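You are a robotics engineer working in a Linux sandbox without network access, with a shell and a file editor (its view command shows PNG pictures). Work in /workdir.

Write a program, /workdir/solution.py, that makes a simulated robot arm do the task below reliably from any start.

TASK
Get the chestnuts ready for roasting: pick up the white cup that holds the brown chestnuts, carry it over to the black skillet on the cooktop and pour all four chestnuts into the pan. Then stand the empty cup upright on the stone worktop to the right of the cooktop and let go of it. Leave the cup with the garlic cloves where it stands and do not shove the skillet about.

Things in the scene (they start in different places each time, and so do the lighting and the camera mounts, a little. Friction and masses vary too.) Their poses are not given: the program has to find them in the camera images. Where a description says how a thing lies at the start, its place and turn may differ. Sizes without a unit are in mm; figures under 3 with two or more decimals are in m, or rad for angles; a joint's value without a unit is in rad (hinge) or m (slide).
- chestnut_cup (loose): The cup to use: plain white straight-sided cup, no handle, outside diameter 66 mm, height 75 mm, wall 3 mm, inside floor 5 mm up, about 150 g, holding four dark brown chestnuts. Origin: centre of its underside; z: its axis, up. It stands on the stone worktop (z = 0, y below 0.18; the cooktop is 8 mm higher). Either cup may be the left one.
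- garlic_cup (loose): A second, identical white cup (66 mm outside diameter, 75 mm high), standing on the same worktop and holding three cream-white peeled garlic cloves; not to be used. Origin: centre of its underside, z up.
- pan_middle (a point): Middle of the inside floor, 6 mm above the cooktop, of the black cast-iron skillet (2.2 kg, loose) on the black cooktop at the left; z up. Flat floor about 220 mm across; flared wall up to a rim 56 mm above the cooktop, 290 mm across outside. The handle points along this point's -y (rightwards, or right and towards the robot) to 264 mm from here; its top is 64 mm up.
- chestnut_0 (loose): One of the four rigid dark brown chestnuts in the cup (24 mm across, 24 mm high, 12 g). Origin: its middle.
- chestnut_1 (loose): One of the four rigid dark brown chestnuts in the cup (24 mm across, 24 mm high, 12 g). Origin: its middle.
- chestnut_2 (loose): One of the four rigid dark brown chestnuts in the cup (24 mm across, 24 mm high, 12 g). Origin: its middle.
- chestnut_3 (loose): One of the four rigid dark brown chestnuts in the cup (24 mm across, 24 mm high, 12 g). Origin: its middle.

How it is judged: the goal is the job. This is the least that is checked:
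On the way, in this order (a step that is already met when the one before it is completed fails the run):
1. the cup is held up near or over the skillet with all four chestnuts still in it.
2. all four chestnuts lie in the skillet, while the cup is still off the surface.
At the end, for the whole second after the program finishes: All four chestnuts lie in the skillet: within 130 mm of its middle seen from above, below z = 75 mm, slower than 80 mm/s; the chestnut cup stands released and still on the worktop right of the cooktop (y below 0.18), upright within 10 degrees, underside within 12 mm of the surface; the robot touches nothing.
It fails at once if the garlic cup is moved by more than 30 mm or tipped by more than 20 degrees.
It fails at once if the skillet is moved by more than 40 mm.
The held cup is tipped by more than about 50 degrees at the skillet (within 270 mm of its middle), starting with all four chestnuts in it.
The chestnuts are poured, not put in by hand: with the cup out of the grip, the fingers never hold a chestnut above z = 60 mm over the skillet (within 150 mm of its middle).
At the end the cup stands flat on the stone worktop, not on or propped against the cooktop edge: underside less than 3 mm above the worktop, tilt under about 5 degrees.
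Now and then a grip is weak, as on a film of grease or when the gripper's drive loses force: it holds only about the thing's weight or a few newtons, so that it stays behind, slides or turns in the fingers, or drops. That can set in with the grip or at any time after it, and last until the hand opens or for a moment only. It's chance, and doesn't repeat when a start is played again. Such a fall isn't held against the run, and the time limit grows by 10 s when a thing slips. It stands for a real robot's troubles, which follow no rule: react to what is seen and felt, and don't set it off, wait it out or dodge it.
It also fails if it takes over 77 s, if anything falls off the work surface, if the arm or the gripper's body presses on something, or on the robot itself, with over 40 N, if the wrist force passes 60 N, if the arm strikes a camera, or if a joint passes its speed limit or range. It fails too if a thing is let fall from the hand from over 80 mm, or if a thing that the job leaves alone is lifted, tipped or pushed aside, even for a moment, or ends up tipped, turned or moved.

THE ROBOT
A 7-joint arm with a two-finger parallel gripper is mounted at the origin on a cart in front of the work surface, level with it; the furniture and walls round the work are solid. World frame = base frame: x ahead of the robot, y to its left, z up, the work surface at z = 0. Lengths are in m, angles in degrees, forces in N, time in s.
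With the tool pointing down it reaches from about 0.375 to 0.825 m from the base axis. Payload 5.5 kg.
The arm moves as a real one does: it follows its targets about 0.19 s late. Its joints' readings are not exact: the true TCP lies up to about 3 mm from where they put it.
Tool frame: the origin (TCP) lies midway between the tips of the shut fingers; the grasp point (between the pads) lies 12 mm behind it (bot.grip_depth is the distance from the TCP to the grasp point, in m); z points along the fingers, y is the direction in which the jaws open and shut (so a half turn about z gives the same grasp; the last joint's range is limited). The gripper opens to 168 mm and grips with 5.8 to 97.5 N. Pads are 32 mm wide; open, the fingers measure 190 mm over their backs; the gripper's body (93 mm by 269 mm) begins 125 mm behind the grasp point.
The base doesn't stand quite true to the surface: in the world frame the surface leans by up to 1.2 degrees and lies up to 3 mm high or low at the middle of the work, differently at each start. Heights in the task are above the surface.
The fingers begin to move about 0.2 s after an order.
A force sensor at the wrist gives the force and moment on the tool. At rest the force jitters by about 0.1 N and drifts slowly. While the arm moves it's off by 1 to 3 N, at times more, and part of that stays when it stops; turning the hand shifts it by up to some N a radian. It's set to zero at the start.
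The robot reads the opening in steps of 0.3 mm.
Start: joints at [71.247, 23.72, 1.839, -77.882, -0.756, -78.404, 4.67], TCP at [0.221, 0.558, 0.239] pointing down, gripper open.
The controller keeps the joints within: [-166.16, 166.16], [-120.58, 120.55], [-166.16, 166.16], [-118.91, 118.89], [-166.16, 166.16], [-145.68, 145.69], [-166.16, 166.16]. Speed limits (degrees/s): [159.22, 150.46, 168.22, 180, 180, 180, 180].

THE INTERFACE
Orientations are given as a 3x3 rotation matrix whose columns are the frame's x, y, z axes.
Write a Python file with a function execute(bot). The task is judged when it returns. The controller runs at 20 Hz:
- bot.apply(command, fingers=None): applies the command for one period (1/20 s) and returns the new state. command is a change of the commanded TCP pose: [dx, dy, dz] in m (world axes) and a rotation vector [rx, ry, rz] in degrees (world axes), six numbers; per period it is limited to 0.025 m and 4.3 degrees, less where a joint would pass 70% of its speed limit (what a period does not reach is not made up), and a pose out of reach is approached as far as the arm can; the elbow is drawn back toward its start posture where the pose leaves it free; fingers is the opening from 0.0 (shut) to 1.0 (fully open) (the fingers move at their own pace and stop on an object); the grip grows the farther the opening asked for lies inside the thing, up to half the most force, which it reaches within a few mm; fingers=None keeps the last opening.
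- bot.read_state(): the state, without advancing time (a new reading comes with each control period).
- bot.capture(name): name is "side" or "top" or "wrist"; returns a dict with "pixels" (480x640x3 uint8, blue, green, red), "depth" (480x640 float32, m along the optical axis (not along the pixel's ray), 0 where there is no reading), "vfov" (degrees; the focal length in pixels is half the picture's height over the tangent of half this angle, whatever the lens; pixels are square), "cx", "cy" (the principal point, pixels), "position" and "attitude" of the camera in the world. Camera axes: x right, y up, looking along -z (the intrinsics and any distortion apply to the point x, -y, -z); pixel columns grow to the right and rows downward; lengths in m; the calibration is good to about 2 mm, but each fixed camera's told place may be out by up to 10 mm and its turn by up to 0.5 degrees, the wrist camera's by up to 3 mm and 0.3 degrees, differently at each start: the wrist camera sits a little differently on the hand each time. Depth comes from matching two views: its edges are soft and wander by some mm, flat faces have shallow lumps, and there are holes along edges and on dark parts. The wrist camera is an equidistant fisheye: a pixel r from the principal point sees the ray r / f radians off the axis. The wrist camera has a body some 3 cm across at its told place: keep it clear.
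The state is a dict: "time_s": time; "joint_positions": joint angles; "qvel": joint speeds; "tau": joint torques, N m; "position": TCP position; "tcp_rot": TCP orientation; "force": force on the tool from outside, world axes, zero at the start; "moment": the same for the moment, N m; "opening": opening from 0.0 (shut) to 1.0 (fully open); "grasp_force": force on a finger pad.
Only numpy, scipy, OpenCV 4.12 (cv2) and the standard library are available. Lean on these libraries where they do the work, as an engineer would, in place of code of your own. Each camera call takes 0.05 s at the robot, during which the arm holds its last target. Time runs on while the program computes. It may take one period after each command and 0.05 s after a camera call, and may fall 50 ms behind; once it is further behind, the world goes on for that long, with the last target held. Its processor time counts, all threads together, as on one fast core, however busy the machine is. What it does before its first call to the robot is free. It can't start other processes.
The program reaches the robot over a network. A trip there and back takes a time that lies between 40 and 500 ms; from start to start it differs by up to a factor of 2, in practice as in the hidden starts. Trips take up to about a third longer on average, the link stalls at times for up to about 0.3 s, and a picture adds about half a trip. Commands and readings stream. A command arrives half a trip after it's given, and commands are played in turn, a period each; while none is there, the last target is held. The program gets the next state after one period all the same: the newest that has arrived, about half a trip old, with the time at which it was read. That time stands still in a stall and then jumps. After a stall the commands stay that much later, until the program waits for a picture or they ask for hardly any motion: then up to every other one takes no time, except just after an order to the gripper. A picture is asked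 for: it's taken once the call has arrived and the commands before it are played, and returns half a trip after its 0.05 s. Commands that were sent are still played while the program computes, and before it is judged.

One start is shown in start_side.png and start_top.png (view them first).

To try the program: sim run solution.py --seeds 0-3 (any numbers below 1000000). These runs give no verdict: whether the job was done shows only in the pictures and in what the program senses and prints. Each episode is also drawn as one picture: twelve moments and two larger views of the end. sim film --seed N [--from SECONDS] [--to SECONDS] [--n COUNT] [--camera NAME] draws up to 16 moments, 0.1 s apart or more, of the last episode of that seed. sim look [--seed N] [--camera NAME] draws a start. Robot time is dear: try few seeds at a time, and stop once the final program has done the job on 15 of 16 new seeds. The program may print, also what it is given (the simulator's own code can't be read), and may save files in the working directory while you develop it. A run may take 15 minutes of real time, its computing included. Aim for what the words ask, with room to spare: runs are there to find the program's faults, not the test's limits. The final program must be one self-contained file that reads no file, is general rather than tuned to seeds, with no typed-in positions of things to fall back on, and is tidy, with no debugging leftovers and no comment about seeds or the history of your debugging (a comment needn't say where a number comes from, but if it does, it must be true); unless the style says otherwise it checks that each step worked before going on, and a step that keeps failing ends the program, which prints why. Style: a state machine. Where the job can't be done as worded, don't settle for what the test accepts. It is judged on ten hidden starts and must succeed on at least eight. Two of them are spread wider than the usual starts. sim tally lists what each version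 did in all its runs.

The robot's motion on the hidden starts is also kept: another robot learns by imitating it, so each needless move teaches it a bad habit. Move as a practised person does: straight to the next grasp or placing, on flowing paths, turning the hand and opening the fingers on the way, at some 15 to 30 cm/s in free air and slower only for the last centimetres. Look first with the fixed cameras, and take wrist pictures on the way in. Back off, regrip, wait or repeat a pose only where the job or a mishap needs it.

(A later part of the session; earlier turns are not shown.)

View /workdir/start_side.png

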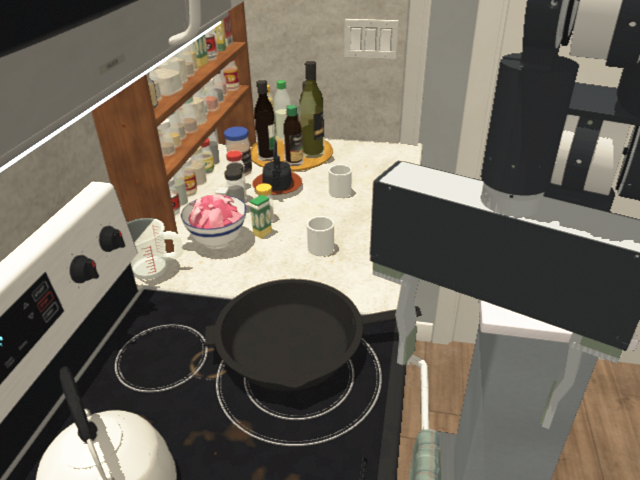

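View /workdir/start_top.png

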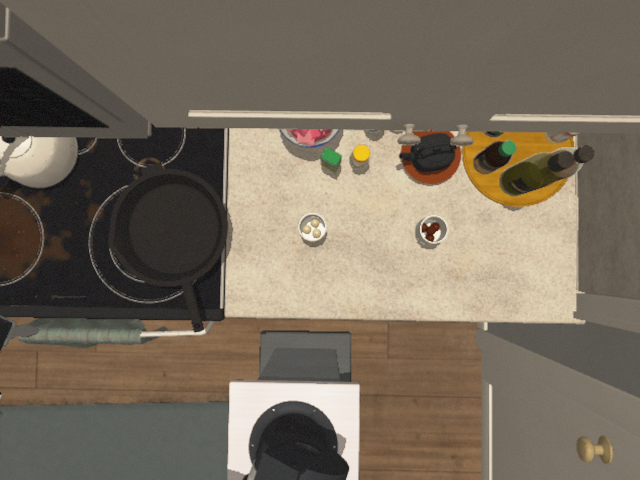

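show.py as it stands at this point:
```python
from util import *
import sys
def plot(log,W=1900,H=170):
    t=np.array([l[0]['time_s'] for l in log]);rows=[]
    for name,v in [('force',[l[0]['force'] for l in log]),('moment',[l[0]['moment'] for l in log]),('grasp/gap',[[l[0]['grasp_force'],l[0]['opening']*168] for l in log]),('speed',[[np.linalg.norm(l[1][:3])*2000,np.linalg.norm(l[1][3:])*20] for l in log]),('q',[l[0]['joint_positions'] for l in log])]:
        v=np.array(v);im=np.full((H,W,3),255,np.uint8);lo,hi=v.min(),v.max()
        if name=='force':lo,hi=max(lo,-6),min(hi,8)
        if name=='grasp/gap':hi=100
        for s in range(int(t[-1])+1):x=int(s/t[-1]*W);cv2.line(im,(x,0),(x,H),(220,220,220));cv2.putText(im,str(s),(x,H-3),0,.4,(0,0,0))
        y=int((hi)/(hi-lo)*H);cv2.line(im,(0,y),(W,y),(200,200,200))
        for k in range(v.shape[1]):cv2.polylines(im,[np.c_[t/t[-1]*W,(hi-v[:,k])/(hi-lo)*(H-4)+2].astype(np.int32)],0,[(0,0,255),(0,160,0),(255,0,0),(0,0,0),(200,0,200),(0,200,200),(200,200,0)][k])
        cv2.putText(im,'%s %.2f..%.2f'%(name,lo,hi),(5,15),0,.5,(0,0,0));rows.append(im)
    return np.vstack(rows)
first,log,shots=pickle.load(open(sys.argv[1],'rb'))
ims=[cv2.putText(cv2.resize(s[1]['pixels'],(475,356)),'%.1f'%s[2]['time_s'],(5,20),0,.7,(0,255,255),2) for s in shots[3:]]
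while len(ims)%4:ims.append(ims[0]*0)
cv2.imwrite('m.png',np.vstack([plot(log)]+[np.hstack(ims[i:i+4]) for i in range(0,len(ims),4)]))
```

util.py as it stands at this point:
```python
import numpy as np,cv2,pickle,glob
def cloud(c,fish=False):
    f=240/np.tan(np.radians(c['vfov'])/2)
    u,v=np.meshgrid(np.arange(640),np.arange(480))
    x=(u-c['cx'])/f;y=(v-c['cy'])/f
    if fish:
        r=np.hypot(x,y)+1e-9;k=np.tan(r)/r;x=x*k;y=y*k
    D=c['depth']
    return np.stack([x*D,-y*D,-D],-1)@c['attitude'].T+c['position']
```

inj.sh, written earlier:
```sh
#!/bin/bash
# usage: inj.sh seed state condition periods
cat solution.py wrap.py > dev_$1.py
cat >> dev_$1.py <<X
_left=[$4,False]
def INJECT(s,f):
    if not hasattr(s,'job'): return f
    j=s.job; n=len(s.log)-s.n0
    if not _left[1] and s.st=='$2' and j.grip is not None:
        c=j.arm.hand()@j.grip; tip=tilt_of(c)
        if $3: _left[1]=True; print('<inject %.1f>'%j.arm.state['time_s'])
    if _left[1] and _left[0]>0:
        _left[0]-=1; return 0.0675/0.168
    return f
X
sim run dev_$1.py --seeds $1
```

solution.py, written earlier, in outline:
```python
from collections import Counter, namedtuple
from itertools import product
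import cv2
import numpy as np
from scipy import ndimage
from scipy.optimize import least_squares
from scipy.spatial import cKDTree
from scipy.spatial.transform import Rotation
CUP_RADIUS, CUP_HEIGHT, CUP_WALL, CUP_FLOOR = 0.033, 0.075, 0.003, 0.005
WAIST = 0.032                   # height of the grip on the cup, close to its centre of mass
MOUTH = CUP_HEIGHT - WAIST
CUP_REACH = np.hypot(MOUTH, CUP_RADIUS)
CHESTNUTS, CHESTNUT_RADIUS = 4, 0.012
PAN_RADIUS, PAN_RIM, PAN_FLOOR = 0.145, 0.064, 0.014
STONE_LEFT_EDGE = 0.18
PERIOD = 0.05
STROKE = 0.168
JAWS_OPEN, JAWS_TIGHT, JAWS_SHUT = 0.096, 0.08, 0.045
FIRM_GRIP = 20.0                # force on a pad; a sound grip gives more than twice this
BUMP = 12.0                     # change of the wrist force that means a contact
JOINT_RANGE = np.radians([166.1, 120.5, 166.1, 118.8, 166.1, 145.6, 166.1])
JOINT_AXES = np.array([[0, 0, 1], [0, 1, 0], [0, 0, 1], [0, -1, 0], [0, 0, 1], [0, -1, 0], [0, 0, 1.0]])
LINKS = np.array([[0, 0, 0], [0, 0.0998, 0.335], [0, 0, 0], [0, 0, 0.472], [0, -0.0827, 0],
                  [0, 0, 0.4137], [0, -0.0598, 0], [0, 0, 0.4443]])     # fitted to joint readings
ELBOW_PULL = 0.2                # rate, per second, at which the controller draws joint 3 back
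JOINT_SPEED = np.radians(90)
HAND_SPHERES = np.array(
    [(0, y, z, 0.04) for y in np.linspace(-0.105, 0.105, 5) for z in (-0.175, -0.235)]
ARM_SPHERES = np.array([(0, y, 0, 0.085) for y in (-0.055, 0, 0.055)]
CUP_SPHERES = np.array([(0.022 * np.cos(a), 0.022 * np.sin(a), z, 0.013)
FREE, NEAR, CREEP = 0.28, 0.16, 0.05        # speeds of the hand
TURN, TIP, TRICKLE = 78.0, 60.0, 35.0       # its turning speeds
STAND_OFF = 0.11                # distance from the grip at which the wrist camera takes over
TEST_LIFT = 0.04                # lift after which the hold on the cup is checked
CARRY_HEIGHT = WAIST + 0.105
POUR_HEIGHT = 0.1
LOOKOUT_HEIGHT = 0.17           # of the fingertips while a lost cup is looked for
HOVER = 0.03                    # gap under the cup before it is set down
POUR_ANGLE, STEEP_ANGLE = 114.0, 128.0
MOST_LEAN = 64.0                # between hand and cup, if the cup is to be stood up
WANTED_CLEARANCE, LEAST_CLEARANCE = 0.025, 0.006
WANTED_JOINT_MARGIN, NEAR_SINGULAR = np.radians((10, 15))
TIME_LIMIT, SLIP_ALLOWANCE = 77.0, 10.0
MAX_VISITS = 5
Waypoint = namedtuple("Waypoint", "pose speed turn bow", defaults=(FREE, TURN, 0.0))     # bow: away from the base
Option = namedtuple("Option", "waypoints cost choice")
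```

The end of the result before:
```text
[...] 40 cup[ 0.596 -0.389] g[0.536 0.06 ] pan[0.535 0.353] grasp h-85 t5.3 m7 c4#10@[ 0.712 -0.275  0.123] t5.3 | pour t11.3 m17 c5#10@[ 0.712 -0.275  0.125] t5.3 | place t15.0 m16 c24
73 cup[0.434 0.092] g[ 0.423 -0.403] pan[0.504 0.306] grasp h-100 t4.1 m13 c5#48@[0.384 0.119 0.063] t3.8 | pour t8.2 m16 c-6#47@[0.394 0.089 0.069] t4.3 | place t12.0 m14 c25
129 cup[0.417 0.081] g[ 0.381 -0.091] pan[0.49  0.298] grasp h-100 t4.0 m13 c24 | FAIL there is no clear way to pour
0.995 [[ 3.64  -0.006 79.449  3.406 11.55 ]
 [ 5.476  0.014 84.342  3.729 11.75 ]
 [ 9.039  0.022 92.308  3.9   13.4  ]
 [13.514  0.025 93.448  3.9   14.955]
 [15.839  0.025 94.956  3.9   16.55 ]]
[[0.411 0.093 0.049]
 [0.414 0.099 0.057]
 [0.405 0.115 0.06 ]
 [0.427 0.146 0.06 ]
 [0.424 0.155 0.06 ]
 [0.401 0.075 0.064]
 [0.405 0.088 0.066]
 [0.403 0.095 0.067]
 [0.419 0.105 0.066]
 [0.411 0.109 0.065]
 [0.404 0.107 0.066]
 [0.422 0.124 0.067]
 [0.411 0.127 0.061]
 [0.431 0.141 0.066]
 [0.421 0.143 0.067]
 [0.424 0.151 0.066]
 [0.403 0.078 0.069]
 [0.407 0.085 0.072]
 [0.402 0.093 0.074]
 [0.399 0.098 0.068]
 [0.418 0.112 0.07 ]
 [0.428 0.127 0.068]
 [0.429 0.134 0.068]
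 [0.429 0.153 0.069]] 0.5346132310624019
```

```bash
cd /workdir; ./inj.sh 9 lift "n>=0" 4 & ./inj.sh 11 pour "tip>45" 8 & wait; ./inj.sh 12 pour "tip>100" 8; ./inj.sh 13 carry_back "tip<70" 8
```

```text
seed 9: ran (24.13 s, 0.41 s of it while the program computed)
  peaks (forces smoothed over 0.04 s; joint_speed as a share of its limit): {'wrist_N': 22.96, 'joint_speed': 0.5}
  printed:
    [approach 0.0] [grasp 4.9] [lift 6.9] <inject 6.9>
      7.3 s: the cup has slid 24 mm and turned 0 degrees in the fingers
      7.3 s: the grip is weak; putting the cup down to take it again
    [set_down 7.3] [release 8.7] [grasp 9.1] [lift 10.3] [pour 10.8] [check_pour 16.4] [carry_back 16.4] [set_down 19.3] [release 20.9] [verify 22.3]  22.3 s: the cup is at (0.428, 0.011), tilted 1 degrees, -0 mm above the worktop
    [finish 22.3]  22.3 s: done: 4 chestnuts lie in the skillet and the empty cup stands on the worktop
    data/r_2189965.pkl
seed 9 drawn, picture: /workdir/pics/film_16_9.png
1 run
seed 11: ran (34.81 s, 2.21 s of it while the program computed)
  peaks (forces smoothed over 0.04 s; joint_speed as a share of its limit): {'wrist_N': 44.42, 'joint_speed': 0.5}
  printed:
    [approach 0.0] [grasp 3.7] [lift 5.7] [pour 6.2] <inject 8.4>
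    [check_hold 9.2]   9.2 s: the carry was interrupted
     10.0 s: the cup has slid 53 mm and turned 66 degrees in the fingers
    [carry_back 10.0] [check_hold 11.5]  11.5 s: the carry was interrupted
    [carry_back 13.5] [set_down 16.5] [release 18.0] [verify 19.5]  19.5 s: the cup is at (0.532, 0.079), tilted 1 degrees, -1 mm above the worktop
    [approach 19.5] [grasp 20.9] [lift 22.8] [pour 23.3] [check_pour 27.5] [carry_back 27.5] [set_down 30.4] [release 31.5] [verify 32.9]  32.9 s: the cup is at (0.551, 0.076), tilted 0 degrees, -0 mm above the worktop
    [finish 32.9]  32.9 s: done: 4 chestnuts lie in the skillet and the empty cup stands on the worktop
    data/r_2190930.pkl
seed 11 drawn, picture: /workdir/pics/film_17_11.png
1 run
seed 12: ran (28.75 s, 1.09 s of it while the program computed)
  peaks (forces smoothed over 0.04 s; joint_speed as a share of its limit): {'wrist_N': 16.42, 'joint_speed': 0.48}
  printed:
    [approach 0.0] [grasp 4.4] [lift 6.3] [pour 6.8] <inject 10.8>
    [check_hold 11.6]  11.6 s: the carry was interrupted
    [find_cup 13.9]  13.9 s: the cup has dropped out of the hand
     14.7 s: the cup is at (0.511, 0.315), tilted 90 degrees, 7 mm above the worktop
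    [approach 14.7] [grasp 15.8] [lift 17.6] [pour 18.1] [check_pour 20.4] [carry_back 20.4] [set_down 24.2] [release 25.6] [verify 27.0]  27.0 s: the cup is at (0.602, -0.052), tilted 1 degrees, -0 mm above the worktop
    [finish 27.0]  27.0 s: done: 4 chestnuts lie in the skillet and the empty cup stands on the worktop
    data/r_2192443.pkl
seed 12 drawn, picture: /workdir/pics/film_18_12.png
1 run
seed 13: ran (18.33 s, 0.58 s of it while the program computed)
  peaks (forces smoothed over 0.04 s; joint_speed as a share of its limit): {'wrist_N': 4.25, 'joint_speed': 0.5}
  printed:
    [approach 0.0] [grasp 4.2] [lift 6.1] [pour 6.6] [check_pour 11.6] [carry_back 11.6] <inject 12.7>
    [check_hold 13.6]  13.6 s: the carry was interrupted
    [find_cup 15.9]  15.9 s: the cup has dropped out of the hand
     16.5 s: the cup is at (0.895, 0.116), tilted 6 degrees, 33 mm above the worktop
    [approach 16.5] Stopped: there is no clear way to the cup.
    data/r_2193620.pkl
seed 13 drawn, picture: /workdir/pics/film_19_13.png
1 run
```

```bash
cd /workdir; python3 show.py data/r_2190930.pkl; cp m.png m2.png; python3 show.py data/r_2193620.pkl
```

View /workdir/m2.png

View /workdir/m.png

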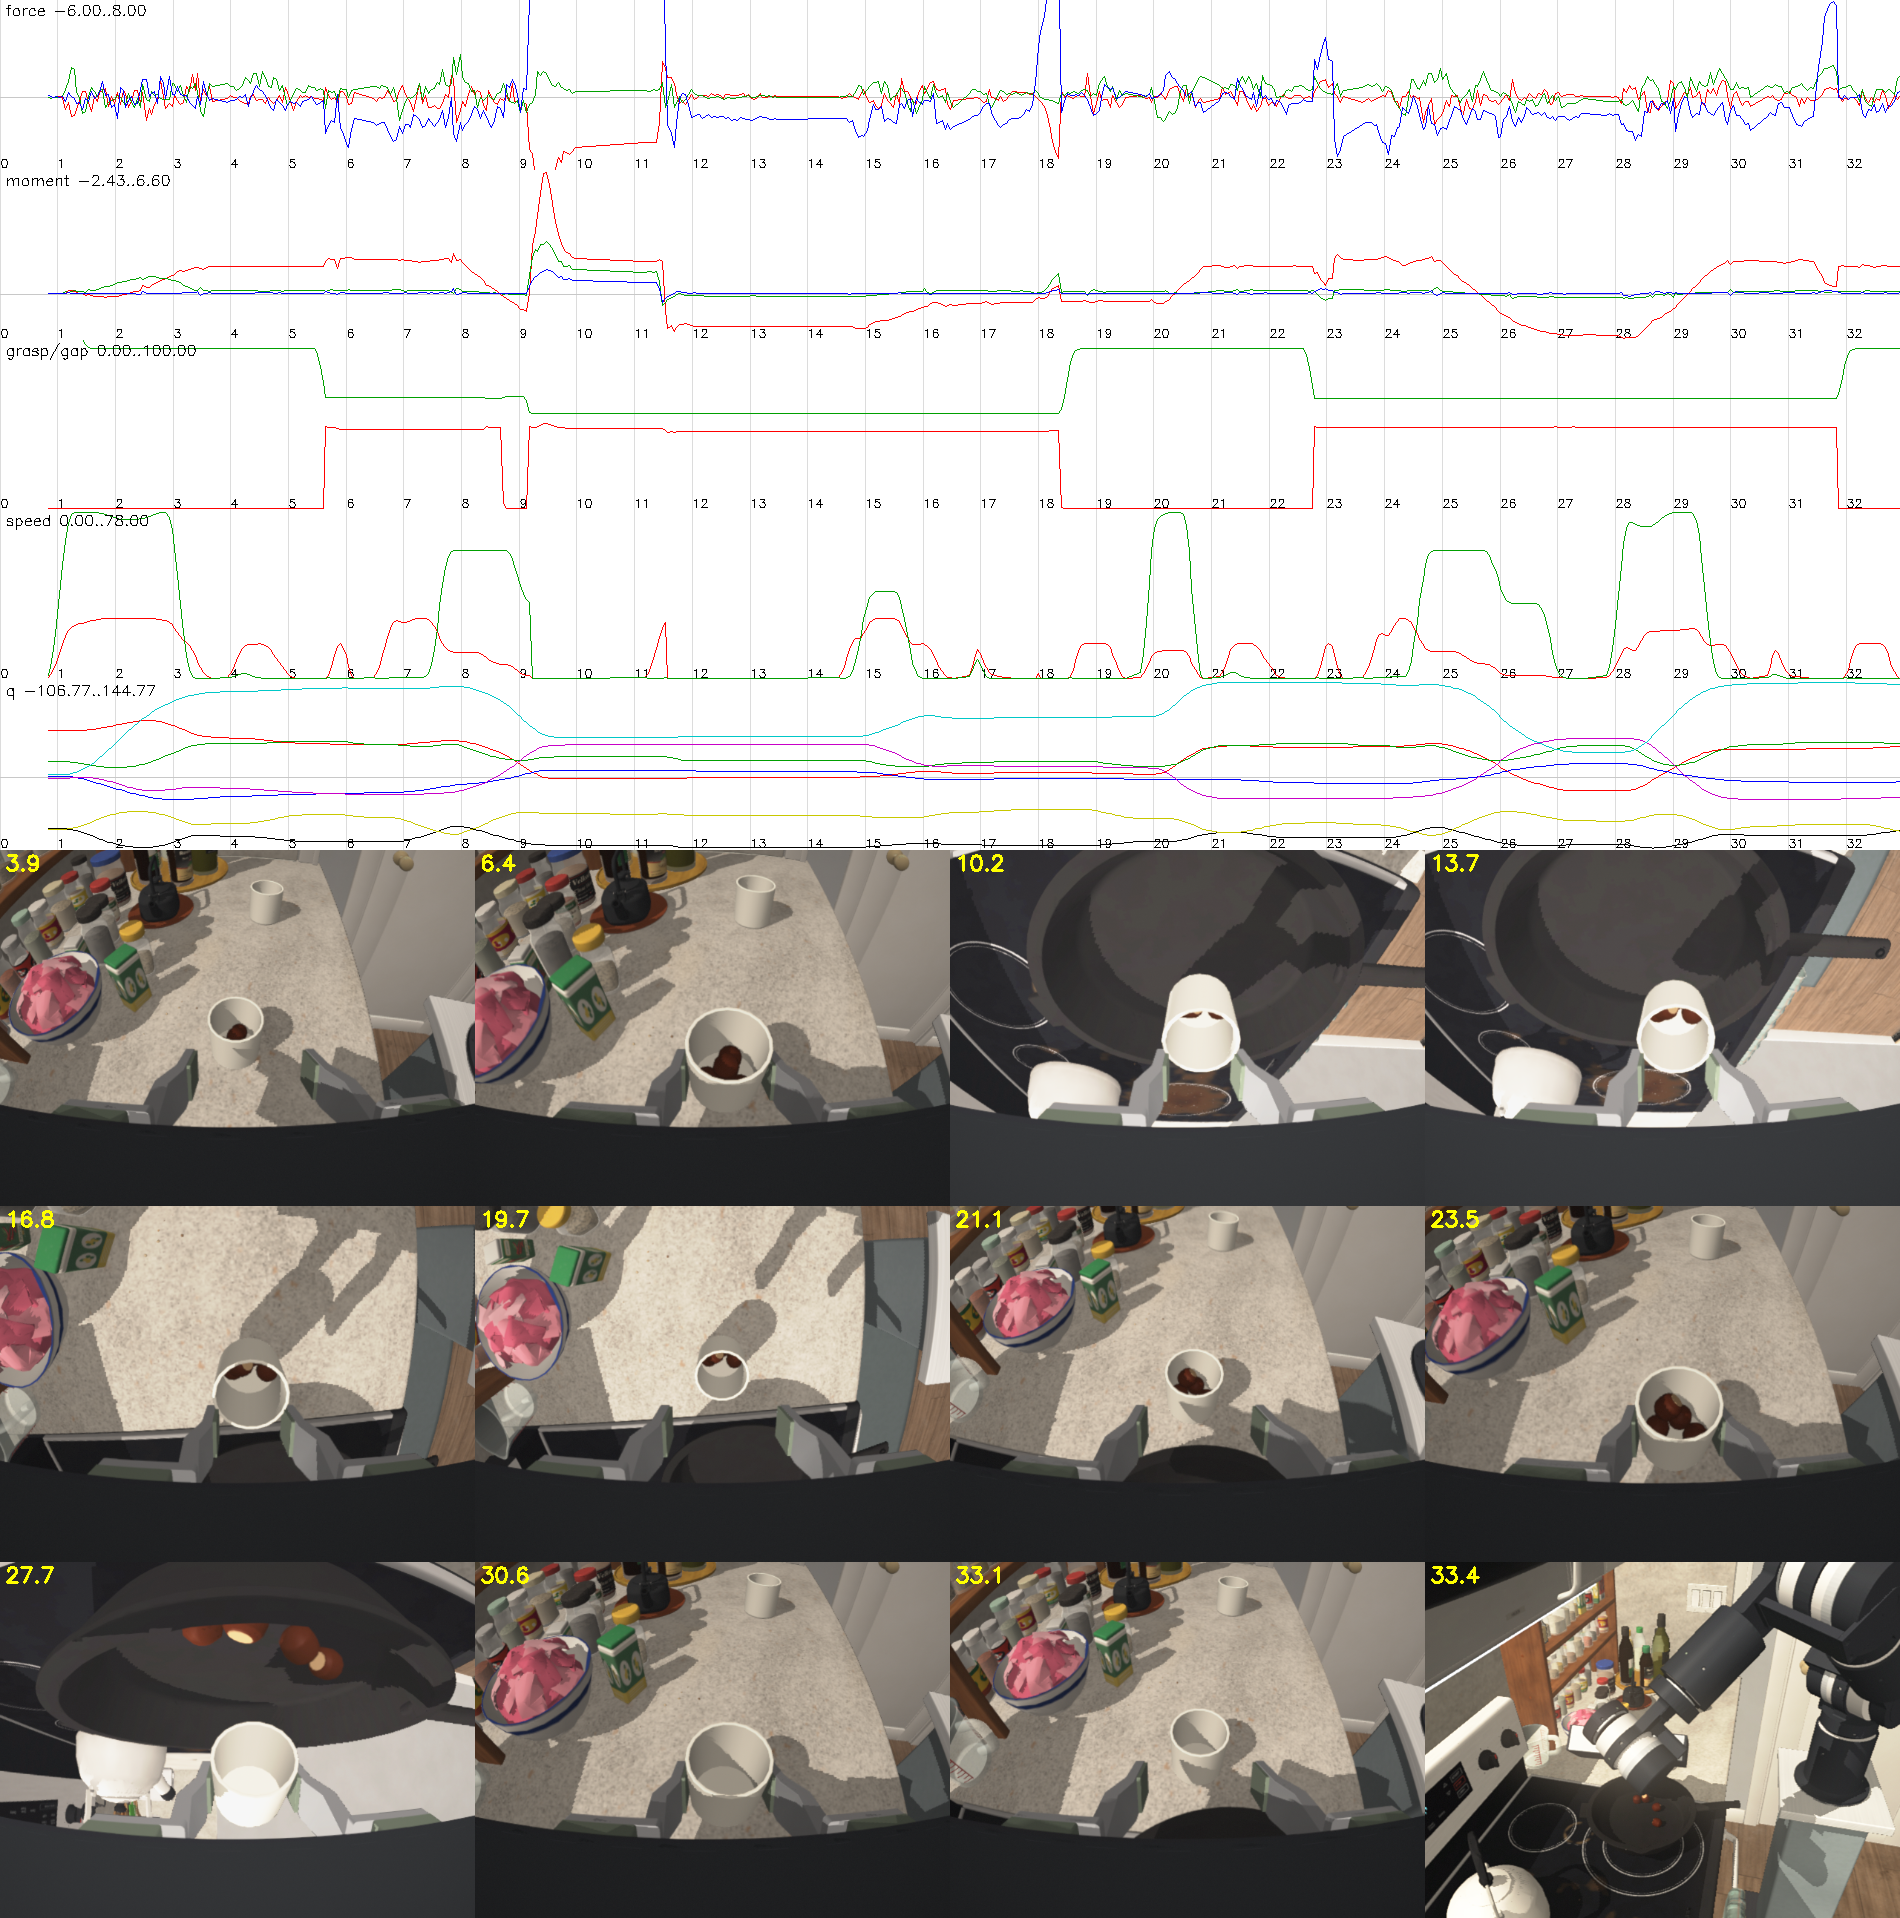

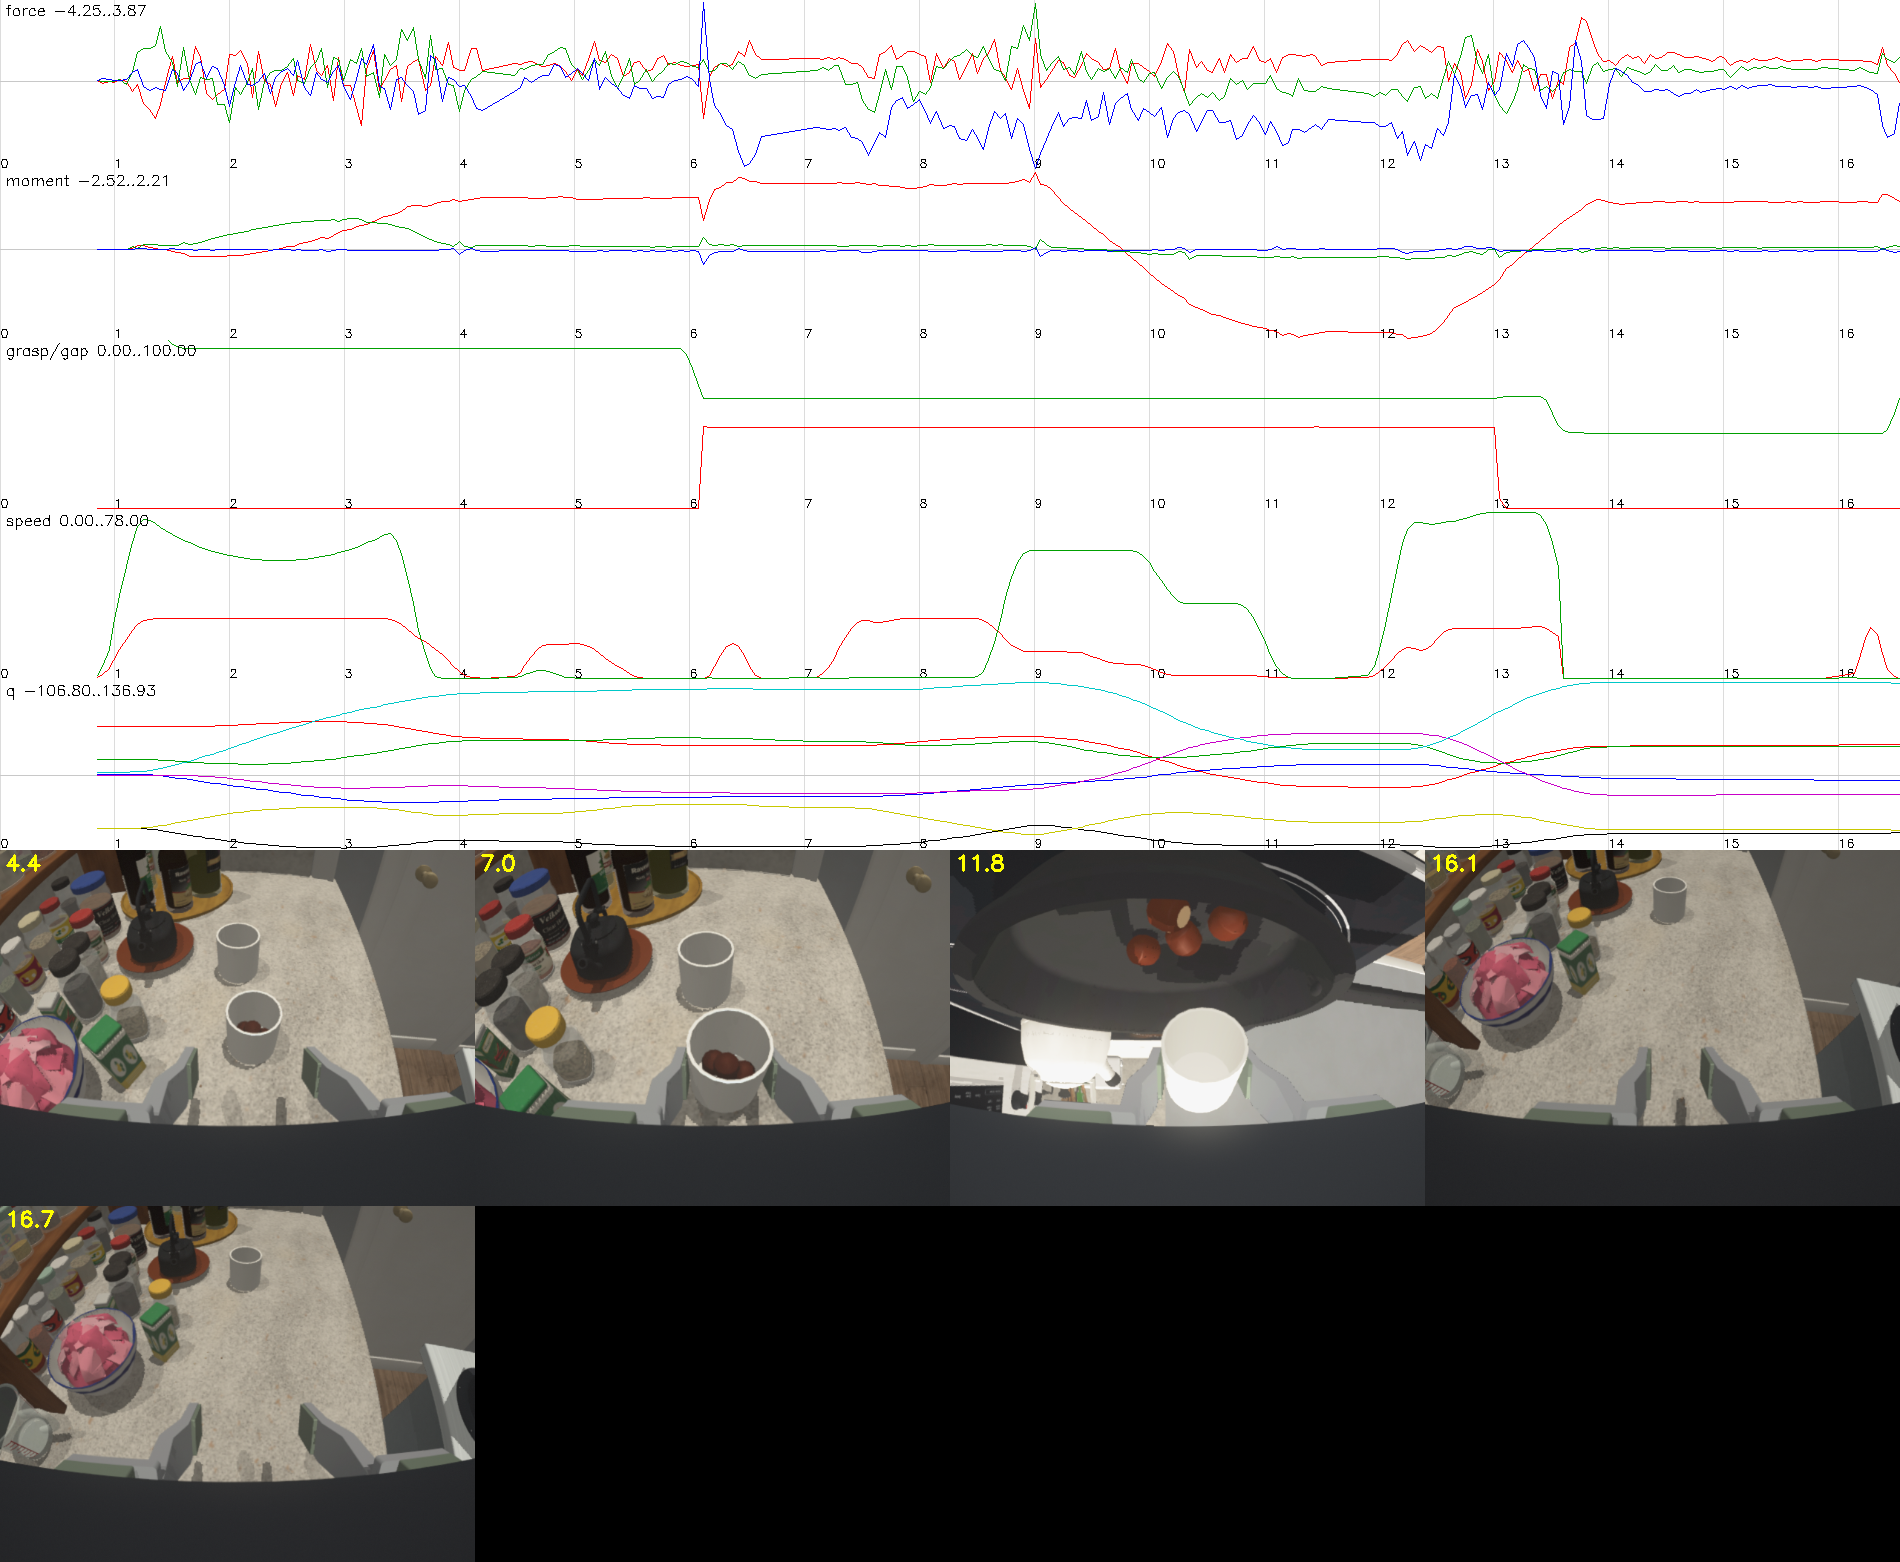

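```bash
cd /workdir; cat > t5.py <<'E'
from util import *
import solution as S
np.set_printoptions(precision=1,suppress=True,linewidth=150)
for f in sorted(glob.glob('data/r_*'))[2:]:
    first,log,shots=pickle.load(open(f,'rb'))
    W=[s for s in shots[3:] if s[0]=='wrist']
    if len(W)<5:continue
    k=S.Kitchen(S.View(shots[0][1]),S.View(shots[1][1],stride=2),np.array([[.2,.55,.4]]))
    v=S.View(W[0][1],True,2);out=[]
    for rad in(.2,.3,.45):
        T=S.fit_surface(v.points[v.stone()&(np.linalg.norm(v.points[...,:2]-k.cup,axis=2)<rad)])
        u=S.View(W[-3][1],True,2).moved(np.linalg.inv(T));m=u.solid&(np.linalg.norm(u.points[...,:2]-k.pan,axis=2)<.09)&(u.points[...,2]<.03)
        out.append(np.median(u.points[m][:,2])*1e3-14 if m.any() else np.nan)
    L=log[W[-2][3]:W[-1][3]];F=np.array([l[0]['force'][2] for l in L]);Z=np.array([l[0]['position'][2] for l in L]);C=np.cumsum([l[1][2] for l in L])
    i=np.argmax(F>1);n=np.argmax(np.array([l[2] for l in L])>.4)
    print(f[7:-4],np.array(out),'Fmax %.0f'%F.max(),'pressed mm %.1f'%((Z[i]-Z[:n+5].min())*1e3),'cmd',(C[n-16:n:2]-C[n])*1e3,F[n-16:n+6:2],'qv',np.abs(L[n+3][0]['qvel']).max().round(1))
E
python3 t5.py
```

```text
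2169440 [-3.2 -3.1 -3.3] Fmax 21 pressed mm 0.1 cmd [1.1 1.  1.  1.  1.  1.  0.  0. ] [-2.6 -2.1 -1.9 -1.8 -1.9 -1.7 -1.8  0.3  9.2 19.4 20.6] qv 0.1
2169467 [-4.8 -4.8 -4.9] Fmax 17 pressed mm 0.0 cmd [1. 1. 1. 1. 1. 0. 0. 0.] [-1.8 -1.2 -1.  -1.  -1.1 -1.1  0.8  0.8 15.1 17.4 17.4] qv 0.0
2169468 [-3.4 -3.4 -3.5] Fmax 11 pressed mm 0.2 cmd [1.1 1.  1.  1.  1.  1.  0.  0. ] [-2.8 -1.9 -1.7 -1.8 -1.8 -1.5 -1.  -0.1  4.8 10.5 10.3] qv 0.6
2169560 [-3.4 -3.4 -3.3] Fmax 18 pressed mm 0.1 cmd [1.6 1.1 1.  1.  1.  1.  1.  0. ] [-1.  -1.1 -0.9 -0.8 -0.4 -0.6  2.1  3.2  7.1 12.  16.9] qv 0.9
2170373 [-3.1 -3.2 -3.3] Fmax 19 pressed mm 0.1 cmd [1.6 1.1 1.  1.  1.  1.  1.  0. ] [-2.  -2.1 -1.7 -1.6 -1.7 -1.4  0.1  2.9  3.6 10.6 18.4] qv 0.2
2170525 [-1.1 -0.9 -1. ] Fmax 15 pressed mm 0.1 cmd [1. 1. 1. 1. 1. 1. 0. 0.] [-3.  -2.2 -2.4 -2.3 -2.3 -2.4  0.3  0.9  9.3 12.6 15.3] qv 0.5
2172730 [0.6 0.6 0.6] Fmax 19 pressed mm 0.1 cmd [1. 1. 1. 1. 1. 1. 0. 0.] [-2.6 -2.  -1.5 -1.5 -1.5 -1.3 -1.5 -0.6 10.1 14.1 17.2] qv 0.3
Traceback (most recent call last):
  File "/workdir/t5.py", line 15, in <module>
    i=np.argmax(F>1);n=np.argmax(np.array([l[2] for l in L])>.4)
ValueError: attempt to get argmax of an empty sequence
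```

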